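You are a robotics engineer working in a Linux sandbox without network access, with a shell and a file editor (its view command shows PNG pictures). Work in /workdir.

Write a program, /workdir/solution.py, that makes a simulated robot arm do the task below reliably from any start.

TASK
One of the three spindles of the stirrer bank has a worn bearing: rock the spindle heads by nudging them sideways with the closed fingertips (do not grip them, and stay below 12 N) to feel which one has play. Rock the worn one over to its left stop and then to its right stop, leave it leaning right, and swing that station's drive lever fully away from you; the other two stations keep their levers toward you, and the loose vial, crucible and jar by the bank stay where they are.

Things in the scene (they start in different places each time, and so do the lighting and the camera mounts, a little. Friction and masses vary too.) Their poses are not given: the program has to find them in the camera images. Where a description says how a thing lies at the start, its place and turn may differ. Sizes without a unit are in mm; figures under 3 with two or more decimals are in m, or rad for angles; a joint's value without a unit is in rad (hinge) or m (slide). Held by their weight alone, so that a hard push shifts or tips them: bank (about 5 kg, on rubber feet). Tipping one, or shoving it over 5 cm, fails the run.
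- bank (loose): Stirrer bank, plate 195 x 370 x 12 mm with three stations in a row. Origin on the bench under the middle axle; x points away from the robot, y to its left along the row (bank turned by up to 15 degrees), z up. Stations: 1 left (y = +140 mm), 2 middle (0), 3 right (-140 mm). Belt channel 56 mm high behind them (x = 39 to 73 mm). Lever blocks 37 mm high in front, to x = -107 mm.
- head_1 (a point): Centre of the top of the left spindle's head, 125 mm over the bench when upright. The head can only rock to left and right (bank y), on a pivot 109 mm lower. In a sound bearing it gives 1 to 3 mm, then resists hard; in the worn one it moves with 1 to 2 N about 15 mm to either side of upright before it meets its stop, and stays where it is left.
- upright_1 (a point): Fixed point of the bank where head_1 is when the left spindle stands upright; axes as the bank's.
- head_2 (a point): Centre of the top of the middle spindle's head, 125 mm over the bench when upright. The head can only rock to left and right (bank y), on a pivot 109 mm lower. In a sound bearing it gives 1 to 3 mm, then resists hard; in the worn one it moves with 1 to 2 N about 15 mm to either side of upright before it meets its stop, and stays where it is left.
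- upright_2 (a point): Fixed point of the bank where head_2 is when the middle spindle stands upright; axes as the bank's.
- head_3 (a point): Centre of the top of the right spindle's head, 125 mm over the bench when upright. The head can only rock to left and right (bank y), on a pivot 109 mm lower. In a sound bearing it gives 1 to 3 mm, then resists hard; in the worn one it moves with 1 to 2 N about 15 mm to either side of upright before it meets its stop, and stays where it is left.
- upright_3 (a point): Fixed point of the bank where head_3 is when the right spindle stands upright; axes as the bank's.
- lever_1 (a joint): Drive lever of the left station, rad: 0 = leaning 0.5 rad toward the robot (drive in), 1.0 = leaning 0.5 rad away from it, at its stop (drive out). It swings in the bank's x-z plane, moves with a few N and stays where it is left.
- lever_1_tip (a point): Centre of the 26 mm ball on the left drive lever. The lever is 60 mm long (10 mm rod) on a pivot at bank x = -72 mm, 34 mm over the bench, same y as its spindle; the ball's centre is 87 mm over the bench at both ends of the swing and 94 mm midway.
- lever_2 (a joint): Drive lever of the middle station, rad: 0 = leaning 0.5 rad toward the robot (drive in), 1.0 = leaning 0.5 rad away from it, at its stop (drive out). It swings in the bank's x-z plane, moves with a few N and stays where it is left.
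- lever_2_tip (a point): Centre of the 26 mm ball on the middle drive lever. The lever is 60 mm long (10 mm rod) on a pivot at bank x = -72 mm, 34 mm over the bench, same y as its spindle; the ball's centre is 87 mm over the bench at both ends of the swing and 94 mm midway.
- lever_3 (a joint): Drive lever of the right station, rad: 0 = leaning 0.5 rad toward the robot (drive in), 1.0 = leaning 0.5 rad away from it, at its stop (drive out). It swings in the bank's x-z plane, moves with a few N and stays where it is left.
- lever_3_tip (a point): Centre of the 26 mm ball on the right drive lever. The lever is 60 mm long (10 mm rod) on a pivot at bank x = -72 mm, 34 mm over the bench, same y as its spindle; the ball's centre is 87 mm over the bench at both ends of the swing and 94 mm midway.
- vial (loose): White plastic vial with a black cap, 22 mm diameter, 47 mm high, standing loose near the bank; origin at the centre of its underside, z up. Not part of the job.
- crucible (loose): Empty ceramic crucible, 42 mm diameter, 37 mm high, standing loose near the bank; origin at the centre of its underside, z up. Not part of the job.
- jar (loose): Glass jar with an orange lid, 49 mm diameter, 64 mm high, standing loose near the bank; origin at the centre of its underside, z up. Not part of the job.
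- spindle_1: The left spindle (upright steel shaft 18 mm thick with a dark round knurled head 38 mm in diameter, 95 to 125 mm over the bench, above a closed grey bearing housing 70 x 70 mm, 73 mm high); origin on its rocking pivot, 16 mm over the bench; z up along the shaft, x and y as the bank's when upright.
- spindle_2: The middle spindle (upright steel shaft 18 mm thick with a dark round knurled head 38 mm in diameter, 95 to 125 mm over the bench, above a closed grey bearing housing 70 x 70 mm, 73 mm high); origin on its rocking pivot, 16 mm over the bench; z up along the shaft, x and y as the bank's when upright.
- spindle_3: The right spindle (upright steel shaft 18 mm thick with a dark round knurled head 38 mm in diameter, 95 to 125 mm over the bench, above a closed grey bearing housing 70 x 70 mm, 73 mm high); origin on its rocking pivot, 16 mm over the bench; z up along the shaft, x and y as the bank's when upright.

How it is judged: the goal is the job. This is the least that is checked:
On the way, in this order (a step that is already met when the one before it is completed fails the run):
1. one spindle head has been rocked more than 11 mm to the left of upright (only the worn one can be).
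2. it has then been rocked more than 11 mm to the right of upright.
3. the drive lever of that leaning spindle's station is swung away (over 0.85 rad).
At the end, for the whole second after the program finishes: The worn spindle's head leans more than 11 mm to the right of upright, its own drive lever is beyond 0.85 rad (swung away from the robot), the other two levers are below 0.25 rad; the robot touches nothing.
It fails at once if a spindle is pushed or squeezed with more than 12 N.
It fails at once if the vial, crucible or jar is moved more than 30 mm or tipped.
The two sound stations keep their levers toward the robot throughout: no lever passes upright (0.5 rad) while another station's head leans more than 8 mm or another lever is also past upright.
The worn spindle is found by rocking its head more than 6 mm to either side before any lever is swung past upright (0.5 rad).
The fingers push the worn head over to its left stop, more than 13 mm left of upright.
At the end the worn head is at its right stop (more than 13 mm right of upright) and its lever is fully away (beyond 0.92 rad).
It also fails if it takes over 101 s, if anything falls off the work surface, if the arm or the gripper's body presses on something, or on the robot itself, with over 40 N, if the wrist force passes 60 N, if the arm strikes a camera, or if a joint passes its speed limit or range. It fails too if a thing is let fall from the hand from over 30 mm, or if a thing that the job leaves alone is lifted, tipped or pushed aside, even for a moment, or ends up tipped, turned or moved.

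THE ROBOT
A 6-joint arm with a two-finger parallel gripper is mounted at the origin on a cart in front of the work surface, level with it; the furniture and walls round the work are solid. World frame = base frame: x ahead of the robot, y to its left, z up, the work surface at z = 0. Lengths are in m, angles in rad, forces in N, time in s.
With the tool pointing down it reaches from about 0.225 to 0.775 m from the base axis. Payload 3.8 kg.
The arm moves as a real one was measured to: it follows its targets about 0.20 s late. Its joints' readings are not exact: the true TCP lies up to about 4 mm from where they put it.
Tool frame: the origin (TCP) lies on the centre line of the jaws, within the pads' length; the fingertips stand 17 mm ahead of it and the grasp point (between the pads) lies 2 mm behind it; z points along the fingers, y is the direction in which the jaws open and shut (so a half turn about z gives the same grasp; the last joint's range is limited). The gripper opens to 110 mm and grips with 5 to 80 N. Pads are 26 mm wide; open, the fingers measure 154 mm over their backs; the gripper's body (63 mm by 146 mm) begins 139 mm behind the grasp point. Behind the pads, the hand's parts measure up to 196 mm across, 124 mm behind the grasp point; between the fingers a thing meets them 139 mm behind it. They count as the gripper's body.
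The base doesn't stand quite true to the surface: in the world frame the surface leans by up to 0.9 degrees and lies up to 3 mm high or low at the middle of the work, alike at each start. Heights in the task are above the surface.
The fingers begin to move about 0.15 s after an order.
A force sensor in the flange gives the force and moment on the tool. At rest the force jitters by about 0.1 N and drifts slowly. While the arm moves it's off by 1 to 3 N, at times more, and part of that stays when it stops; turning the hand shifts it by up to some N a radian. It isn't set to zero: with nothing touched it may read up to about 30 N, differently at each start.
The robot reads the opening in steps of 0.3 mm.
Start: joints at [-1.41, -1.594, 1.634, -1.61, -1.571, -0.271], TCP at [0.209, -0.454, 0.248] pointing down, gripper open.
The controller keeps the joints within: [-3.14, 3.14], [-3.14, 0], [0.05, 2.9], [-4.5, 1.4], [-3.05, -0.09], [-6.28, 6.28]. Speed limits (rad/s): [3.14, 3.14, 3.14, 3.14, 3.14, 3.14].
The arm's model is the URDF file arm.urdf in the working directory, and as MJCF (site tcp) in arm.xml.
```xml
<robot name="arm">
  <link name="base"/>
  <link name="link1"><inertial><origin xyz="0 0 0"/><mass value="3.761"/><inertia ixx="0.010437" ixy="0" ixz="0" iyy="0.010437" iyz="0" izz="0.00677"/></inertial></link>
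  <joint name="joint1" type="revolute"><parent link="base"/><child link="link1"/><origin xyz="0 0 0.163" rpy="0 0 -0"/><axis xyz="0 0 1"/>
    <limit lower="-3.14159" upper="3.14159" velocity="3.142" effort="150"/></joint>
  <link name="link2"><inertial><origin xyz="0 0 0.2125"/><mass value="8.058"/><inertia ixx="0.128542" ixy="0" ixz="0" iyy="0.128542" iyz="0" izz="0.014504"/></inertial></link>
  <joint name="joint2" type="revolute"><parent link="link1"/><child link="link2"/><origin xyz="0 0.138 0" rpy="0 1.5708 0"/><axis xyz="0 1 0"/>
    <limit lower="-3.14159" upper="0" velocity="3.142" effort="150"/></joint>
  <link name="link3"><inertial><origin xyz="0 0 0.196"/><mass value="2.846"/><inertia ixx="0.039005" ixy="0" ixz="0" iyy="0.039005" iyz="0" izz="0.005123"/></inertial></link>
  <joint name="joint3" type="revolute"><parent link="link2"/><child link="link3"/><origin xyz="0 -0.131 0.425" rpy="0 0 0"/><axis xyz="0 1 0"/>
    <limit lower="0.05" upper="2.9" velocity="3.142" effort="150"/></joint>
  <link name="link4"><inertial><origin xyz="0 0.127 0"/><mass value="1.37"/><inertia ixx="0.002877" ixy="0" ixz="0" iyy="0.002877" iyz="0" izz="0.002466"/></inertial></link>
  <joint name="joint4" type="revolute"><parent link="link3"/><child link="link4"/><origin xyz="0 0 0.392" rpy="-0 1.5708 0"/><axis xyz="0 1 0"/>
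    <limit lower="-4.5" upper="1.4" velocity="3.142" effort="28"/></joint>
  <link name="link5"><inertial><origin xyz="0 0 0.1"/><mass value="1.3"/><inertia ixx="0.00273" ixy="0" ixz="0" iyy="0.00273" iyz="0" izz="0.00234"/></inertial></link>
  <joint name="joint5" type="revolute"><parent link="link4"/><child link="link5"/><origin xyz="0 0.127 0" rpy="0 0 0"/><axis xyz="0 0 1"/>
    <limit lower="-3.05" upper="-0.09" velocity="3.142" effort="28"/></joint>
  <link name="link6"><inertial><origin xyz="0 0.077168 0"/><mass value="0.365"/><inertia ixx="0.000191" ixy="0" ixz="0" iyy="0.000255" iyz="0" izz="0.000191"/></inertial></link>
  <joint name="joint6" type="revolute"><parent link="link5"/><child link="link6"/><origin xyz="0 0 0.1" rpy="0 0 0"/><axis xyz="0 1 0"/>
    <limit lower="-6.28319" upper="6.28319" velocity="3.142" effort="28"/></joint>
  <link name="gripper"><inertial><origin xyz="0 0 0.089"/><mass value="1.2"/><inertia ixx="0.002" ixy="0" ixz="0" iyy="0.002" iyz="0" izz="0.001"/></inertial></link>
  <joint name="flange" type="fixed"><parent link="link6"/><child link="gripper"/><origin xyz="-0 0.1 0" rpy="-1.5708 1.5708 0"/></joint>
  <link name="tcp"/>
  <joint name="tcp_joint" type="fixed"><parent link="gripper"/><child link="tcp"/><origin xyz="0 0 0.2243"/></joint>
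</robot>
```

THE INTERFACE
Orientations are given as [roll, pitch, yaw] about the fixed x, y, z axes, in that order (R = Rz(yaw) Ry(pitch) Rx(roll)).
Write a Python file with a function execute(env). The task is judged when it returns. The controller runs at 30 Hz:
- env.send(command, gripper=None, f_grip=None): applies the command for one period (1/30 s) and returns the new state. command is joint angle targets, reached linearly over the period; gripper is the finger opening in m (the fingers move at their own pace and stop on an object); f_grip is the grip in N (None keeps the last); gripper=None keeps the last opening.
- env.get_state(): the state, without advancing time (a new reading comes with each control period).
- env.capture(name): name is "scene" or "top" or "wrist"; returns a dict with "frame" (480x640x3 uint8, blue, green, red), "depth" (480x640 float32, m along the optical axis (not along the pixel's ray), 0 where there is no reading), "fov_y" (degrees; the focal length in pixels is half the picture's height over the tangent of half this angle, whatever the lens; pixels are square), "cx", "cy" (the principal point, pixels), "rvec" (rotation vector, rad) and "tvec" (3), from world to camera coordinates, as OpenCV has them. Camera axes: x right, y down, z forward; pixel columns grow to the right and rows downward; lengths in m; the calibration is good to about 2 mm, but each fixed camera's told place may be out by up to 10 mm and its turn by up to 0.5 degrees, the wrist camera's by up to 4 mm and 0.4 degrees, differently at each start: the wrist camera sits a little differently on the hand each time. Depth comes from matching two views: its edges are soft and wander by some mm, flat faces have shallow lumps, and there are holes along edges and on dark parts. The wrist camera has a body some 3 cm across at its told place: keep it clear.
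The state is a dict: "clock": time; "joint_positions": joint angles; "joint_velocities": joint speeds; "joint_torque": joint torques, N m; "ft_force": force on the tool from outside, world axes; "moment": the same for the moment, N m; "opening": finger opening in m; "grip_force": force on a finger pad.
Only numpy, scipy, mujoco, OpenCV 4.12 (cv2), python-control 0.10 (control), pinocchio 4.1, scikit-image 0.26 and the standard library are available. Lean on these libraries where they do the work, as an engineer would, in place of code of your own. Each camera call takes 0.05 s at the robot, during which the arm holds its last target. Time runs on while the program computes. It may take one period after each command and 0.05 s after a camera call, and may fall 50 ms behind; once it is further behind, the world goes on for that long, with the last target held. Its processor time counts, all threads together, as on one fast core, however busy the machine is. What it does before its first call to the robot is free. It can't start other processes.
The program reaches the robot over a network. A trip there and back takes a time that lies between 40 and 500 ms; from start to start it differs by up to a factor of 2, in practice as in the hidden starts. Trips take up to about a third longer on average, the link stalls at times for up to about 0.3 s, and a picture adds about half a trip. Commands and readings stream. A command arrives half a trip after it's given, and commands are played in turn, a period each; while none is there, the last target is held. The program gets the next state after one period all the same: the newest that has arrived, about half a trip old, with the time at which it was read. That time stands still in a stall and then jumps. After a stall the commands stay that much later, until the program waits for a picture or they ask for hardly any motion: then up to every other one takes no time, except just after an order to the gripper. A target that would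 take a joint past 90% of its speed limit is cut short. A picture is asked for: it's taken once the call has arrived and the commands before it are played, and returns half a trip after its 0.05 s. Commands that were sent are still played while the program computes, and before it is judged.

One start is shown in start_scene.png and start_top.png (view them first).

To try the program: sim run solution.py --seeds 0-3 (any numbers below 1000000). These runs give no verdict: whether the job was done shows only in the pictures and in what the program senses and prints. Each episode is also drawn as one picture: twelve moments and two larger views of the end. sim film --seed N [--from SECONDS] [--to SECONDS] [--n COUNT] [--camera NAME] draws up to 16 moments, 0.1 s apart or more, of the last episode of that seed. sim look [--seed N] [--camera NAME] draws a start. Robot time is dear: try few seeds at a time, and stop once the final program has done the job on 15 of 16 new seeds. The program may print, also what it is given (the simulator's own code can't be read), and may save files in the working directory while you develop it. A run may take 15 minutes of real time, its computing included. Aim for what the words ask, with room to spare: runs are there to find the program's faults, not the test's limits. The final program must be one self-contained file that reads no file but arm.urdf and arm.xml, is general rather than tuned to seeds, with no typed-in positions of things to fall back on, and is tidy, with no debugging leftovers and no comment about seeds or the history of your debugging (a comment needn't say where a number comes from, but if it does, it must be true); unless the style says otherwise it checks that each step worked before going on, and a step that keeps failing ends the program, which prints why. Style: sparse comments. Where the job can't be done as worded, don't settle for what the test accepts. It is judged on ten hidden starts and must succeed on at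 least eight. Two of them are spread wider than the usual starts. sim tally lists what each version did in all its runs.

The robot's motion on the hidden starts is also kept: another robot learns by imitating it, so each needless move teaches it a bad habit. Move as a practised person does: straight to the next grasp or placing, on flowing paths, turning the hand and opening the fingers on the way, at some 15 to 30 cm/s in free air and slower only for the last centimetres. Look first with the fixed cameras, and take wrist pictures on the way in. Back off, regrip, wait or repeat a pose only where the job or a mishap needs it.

View /workdir/start_scene.png

View /workdir/start_top.png

```bash
cd /workdir; ls -la; cat arm.xml; sim --help; nproc
```

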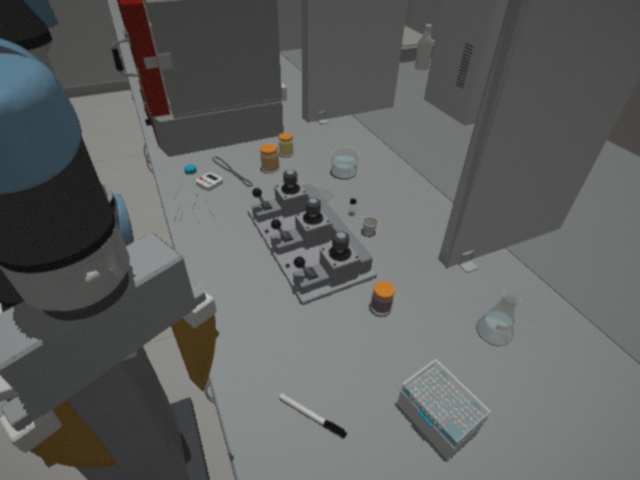

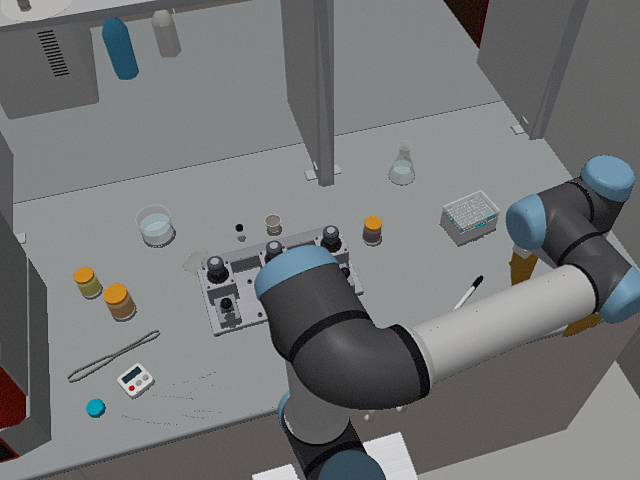

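```text
total 908
drwxr-xr-x  3 agent agent   4096 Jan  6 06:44 .
drwxr-xr-x 23 root  root    4096 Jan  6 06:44 ..
-rw-r--r--  1 agent agent   2853 Jan  1  1970 arm.urdf
-rw-r--r--  1 agent agent   1907 Jan  1  1970 arm.xml
drwxr-xr-x  2 agent agent   4096 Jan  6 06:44 pics
-rw-r--r--  1 agent agent 408122 Jan  1  1970 start_scene.png
-rw-r--r--  1 agent agent 495630 Jan  1  1970 start_top.png
<mujoco model="arm">
  <compiler angle="radian" eulerseq="XYZ"/>
  <worldbody>
    <body name="link1" pos="0 0 0.163" euler="0 0 -0">
      <joint name="joint1" axis="0 0 1" range="-3.14159 3.14159" armature="2.93"/>
      <inertial pos="0 0 0" mass="3.761" fullinertia="0.010437 0.010437 0.00677 0 0 0"/>
      <body name="link2" pos="0 0.138 0" euler="0 1.5708 0">
        <joint name="joint2" axis="0 1 0" range="-3.14159 0" armature="2.94"/>
        <inertial pos="0 0 0.2125" mass="8.058" fullinertia="0.128542 0.128542 0.014504 0 0 0"/>
        <body name="link3" pos="0 -0.131 0.425" euler="0 0 0">
          <joint name="joint3" axis="0 1 0" range="0.05 2.9" armature="2.6"/>
          <inertial pos="0 0 0.196" mass="2.846" fullinertia="0.039005 0.039005 0.005123 0 0 0"/>
          <body name="link4" pos="0 0 0.392" euler="-0 1.5708 0">
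            <joint name="joint4" axis="0 1 0" range="-4.5 1.4" armature="0.307"/>
            <inertial pos="0 0.127 0" mass="1.37" fullinertia="0.002877 0.002877 0.002466 0 0 0"/>
            <body name="link5" pos="0 0.127 0" euler="0 0 0">
              <joint name="joint5" axis="0 0 1" range="-3.05 -0.09" armature="0.302"/>
              <inertial pos="0 0 0.1" mass="1.3" fullinertia="0.00273 0.00273 0.00234 0 0 0"/>
              <body name="link6" pos="0 0 0.1" euler="0 0 0">
                <joint name="joint6" axis="0 1 0" range="-6.28319 6.28319" armature="0.292"/>
                <inertial pos="0 0.077168 0" mass="0.365" fullinertia="0.000191 0.000255 0.000191 0 0 0"/>
                <body name="gripper" pos="-0 0.1 0" euler="-1.5708 1.5708 0">
                  <inertial pos="0 0 0.089" mass="1.2" diaginertia="0.002 0.002 0.001"/>
                  <site name="tcp" pos="0 0 0.2243"/>
                </body>
              </body>
            </body>
          </body>
        </body>
      </body>
    </body>
  </worldbody>
</mujoco>usage: sim [-h] {run,look,film,tally} ...

positional arguments:
  {run,look,film,tally}

options:
  -h, --help            show this help message and exit
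4
```

```bash
cd /workdir; for c in run look film tally; do sim $c --help; done; for s in 1 2 3; do sim look --seed $s; done; sim look --seed 1 --camera wrist; ls pics
```

```text
usage: sim run [-h] [--seeds SEEDS] [--film] program

positional arguments:
  program

options:
  -h, --help     show this help message and exit
  --seeds SEEDS
  --film
usage: sim look [-h] [--seed SEED] [--camera CAMERA]

options:
  -h, --help       show this help message and exit
  --seed SEED
  --camera CAMERA
usage: sim film [-h] [--seed SEED] [--from START] [--to STOP] [--n N]
                [--camera CAMERA]

options:
  -h, --help       show this help message and exit
  --seed SEED
  --from START
  --to STOP
  --n N
  --camera CAMERA
usage: sim tally [-h] [program]

positional arguments:
  program

options:
  -h, --help  show this help message and exit
picture: /workdir/pics/look_1.png
picture: /workdir/pics/look_2.png
picture: /workdir/pics/look_3.png
picture: /workdir/pics/look_4.png
look_1.png
look_2.png
look_3.png
look_4.png
```

View /workdir/pics/look_1.png

View /workdir/pics/look_2.png

View /workdir/pics/look_3.png

View /workdir/pics/look_4.png

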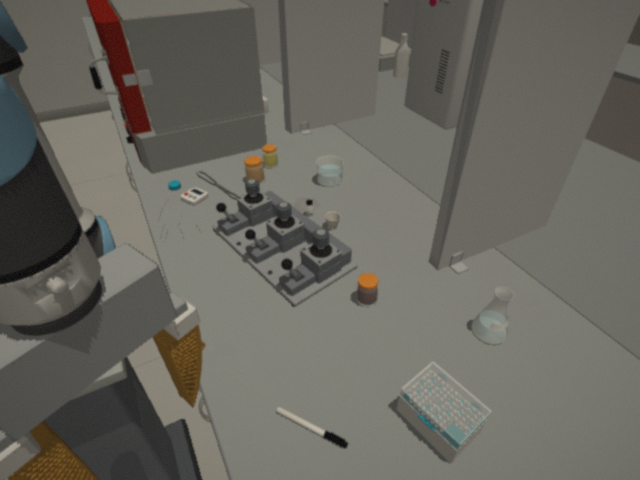

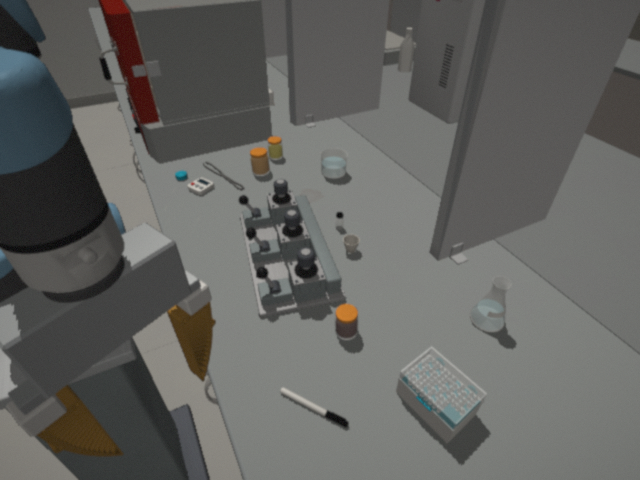

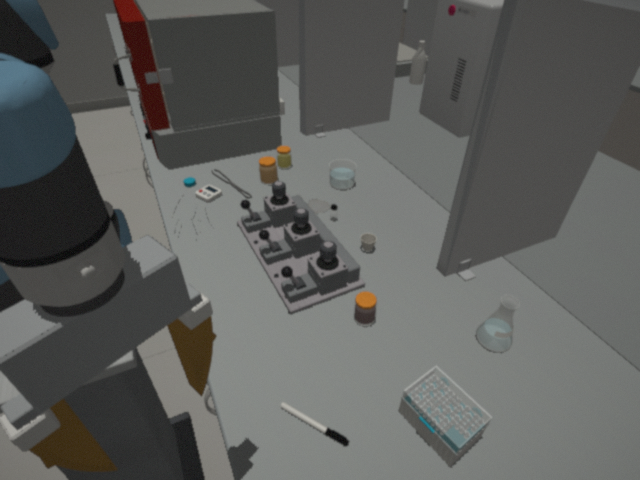

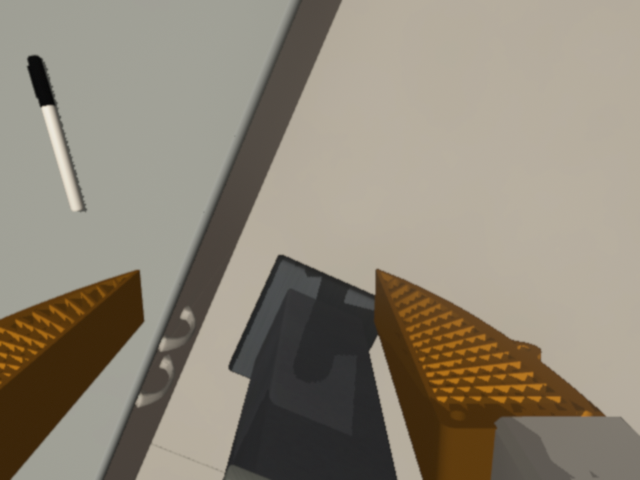

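```bash
cd /workdir; mkdir -p d; cat > grab.py <<'E'
import pickle,time,numpy as np
def execute(env):
    s=env.get_state(); print(s)
    o={n:env.capture(n) for n in ("scene","top","wrist")}
    o['s']=env.get_state(); print(o['s']['clock'])
    q=s['joint_positions']
    for i in range(45): s=env.send(q,gripper=0.0,f_grip=20)
    print(s)
    o['wrist2']=env.capture('wrist')
    pickle.dump(o,open('/workdir/d/g_%d.pkl'%(time.time_ns()),'wb'))
E
sim run grab.py --seeds 0-3; ls d pics
```

```text
seed 0: ran (3.81 s)
  peaks (forces smoothed over 0.04 s; joint_speed as a share of its limit): {'wrist_N': 0.03, 'joint_speed': 0.0}
  printed:
    {'clock': 0.0, 'joint_positions': array([-1.4103  , -1.594296,  1.6338  , -1.610304, -1.5708  , -0.271308]), 'joint_velocities': array([ 0.00135852, -0.00097646, -0.00353797, -0.00137101, -0.00314604,
            0.00015176]), 'joint_torque': array([ 1.49500374e-01, -2.32175699e+01, -2.45761704e+01, -2.82603532e+00,
            2.89800831e-02,  2.36584933e-03]), 'ft_force': array([ 2.747885  ,  5.12230103, -8.56970266]), 'moment': array([ 0.18520237, -0.17696599, -0.04523249]), 'grip_force': 0.0, 'opening': 0.110484}
    0.6833
    {'clock': 2.1833, 'joint_positions': array([-1.4103  , -1.594296,  1.6338  , -1.610304, -1.5708  , -0.271308]), 'joint_velocities': array([ 3.98810149e-03, -9.54114136e-05, -7.75423181e-05, -3.69890883e-04,
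            4.88545575e-04, -1.29044290e-04]), 'joint_torque': array([ 1.43422054e-01, -2.32512315e+01, -2.45818103e+01, -2.81804874e+00,
            2.69742679e-02, -4.13154816e-03]), 'ft_force': array([ 2.61812491,  5.42451668, -8.32585859]), 'moment': array([ 0.18342785, -0.18144153, -0.05114278]), 'grip_force': 0.0, 'opening': 0.000341}
seed 1: ran (4.09 s)
  peaks (forces smoothed over 0.04 s; joint_speed as a share of its limit): {'wrist_N': 0.03, 'joint_speed': 0.0}
  printed:
    {'clock': 0.0, 'joint_positions': array([-1.4103  , -1.594296,  1.6338  , -1.610304, -1.5708  , -0.271296]), 'joint_velocities': array([-0.00080276,  0.00054709, -0.00307701, -0.00020033,  0.00286812,
            0.0028788 ]), 'joint_torque': array([ 1.50781432e-01, -2.32253165e+01, -2.45732466e+01, -2.82515801e+00,
            3.55080728e-02,  5.50409259e-03]), 'ft_force': array([ 0.71883072, -4.99669937, -2.212875  ]), 'moment': array([-0.05072185, -0.00138666,  0.00372024]), 'grip_force': 0.0, 'opening': 0.110484}
    0.875
    {'clock': 2.375, 'joint_positions': array([-1.4103  , -1.594296,  1.6338  , -1.610304, -1.5708  , -0.271296]), 'joint_velocities': array([ 0.00098566, -0.00016601, -0.00024661,  0.00026509, -0.00142117,
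           -0.00152307]), 'joint_torque': array([ 1.50148186e-01, -2.32378974e+01, -2.45846870e+01, -2.82555230e+00,
            2.70351187e-02,  5.47406672e-03]), 'ft_force': array([ 0.78836523, -4.87435679, -2.26030328]), 'moment': array([-0.06825401,  0.00290641,  0.01265838]), 'grip_force': 0.0, 'opening': 0.000341}
seed 2: ran (3.99 s)
  peaks (forces smoothed over 0.04 s; joint_speed as a share of its limit): {'wrist_N': 0.04, 'joint_speed': 0.0}
  printed:
    {'clock': 0.0, 'joint_positions': array([-1.4103  , -1.594296,  1.6338  , -1.610304, -1.5708  , -0.271296]), 'joint_velocities': array([-0.0011925 , -0.00140425,  0.00157935,  0.00105739,  0.00135372,
           -0.00214635]), 'joint_torque': array([ 1.49521596e-01, -2.32305238e+01, -2.45764013e+01, -2.82615309e+00,
            2.95161187e-02, -4.25250613e-03]), 'ft_force': array([-0.20687497, -1.8107689 , -7.38448204]), 'moment': array([-0.02164669,  0.10706399, -0.02406074]), 'grip_force': 0.0, 'opening': 0.110484}
    0.8083
    {'clock': 2.3083, 'joint_positions': array([-1.4103  , -1.594296,  1.6338  , -1.610304, -1.5708  , -0.271296]), 'joint_velocities': array([-0.00096386, -0.00036591,  0.00034655,  0.0019028 , -0.0010124 ,
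            0.00026516]), 'joint_torque': array([ 1.33923042e-01, -2.32327482e+01, -2.45717662e+01, -2.81240534e+00,
            3.24180970e-02, -3.30277414e-04]), 'ft_force': array([-0.31365275, -2.29620079, -6.98560012]), 'moment': array([-0.02717474,  0.11069133, -0.01397323]), 'grip_force': 0.0, 'opening': 0.000341}
seed 3: ran (4.04 s)
  peaks (forces smoothed over 0.04 s; joint_speed as a share of its limit): {'wrist_N': 0.03, 'joint_speed': 0.0}
  printed:
    {'clock': 0.0, 'joint_positions': array([-1.4103  , -1.594296,  1.6338  , -1.610304, -1.5708  , -0.271296]), 'joint_velocities': array([-1.70720708e-03,  1.55771218e-03, -6.61006194e-05,  1.67952921e-03,
           -1.15746162e-03, -1.41239820e-03]), 'joint_torque': array([ 1.44577231e-01, -2.32392726e+01, -2.45777321e+01, -2.81952547e+00,
            3.23037956e-02, -8.44313957e-04]), 'ft_force': array([2.45224979, 0.0699968 , 0.38498768]), 'moment': array([-0.00460021, -0.02917   , -0.01352586]), 'grip_force': 0.0, 'opening': 0.110484}
    0.8417
    {'clock': 2.3417, 'joint_positions': array([-1.4103  , -1.594296,  1.6338  , -1.610304, -1.570788, -0.271296]), 'joint_velocities': array([-0.00097955,  0.00129647, -0.0011499 , -0.00222773,  0.0006264 ,
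            0.00290199]), 'joint_torque': array([ 1.50949310e-01, -2.32381656e+01, -2.45747705e+01, -2.82421317e+00,
            3.04550320e-02,  4.92296758e-03]), 'ft_force': array([ 2.08146046, -0.13711032,  0.21179257]), 'moment': array([ 0.01371182, -0.05304883, -0.0235949 ]), 'grip_force': 0.0, 'opening': 0.000341}
seed 0 drawn, picture: /workdir/pics/film_4_0.png
seed 1 drawn, picture: /workdir/pics/film_4_1.png
seed 2 drawn, picture: /workdir/pics/film_4_2.png
seed 3 drawn, picture: /workdir/pics/film_4_3.png
4 run
d:
g_1799217917769669275.pkl
g_1799217917866393012.pkl
g_1799217918038460782.pkl
g_1799217918798038103.pkl

pics:
film_4_0.png
film_4_1.png
film_4_2.png
film_4_3.png
look_1.png
look_2.png
look_3.png
look_4.png
```

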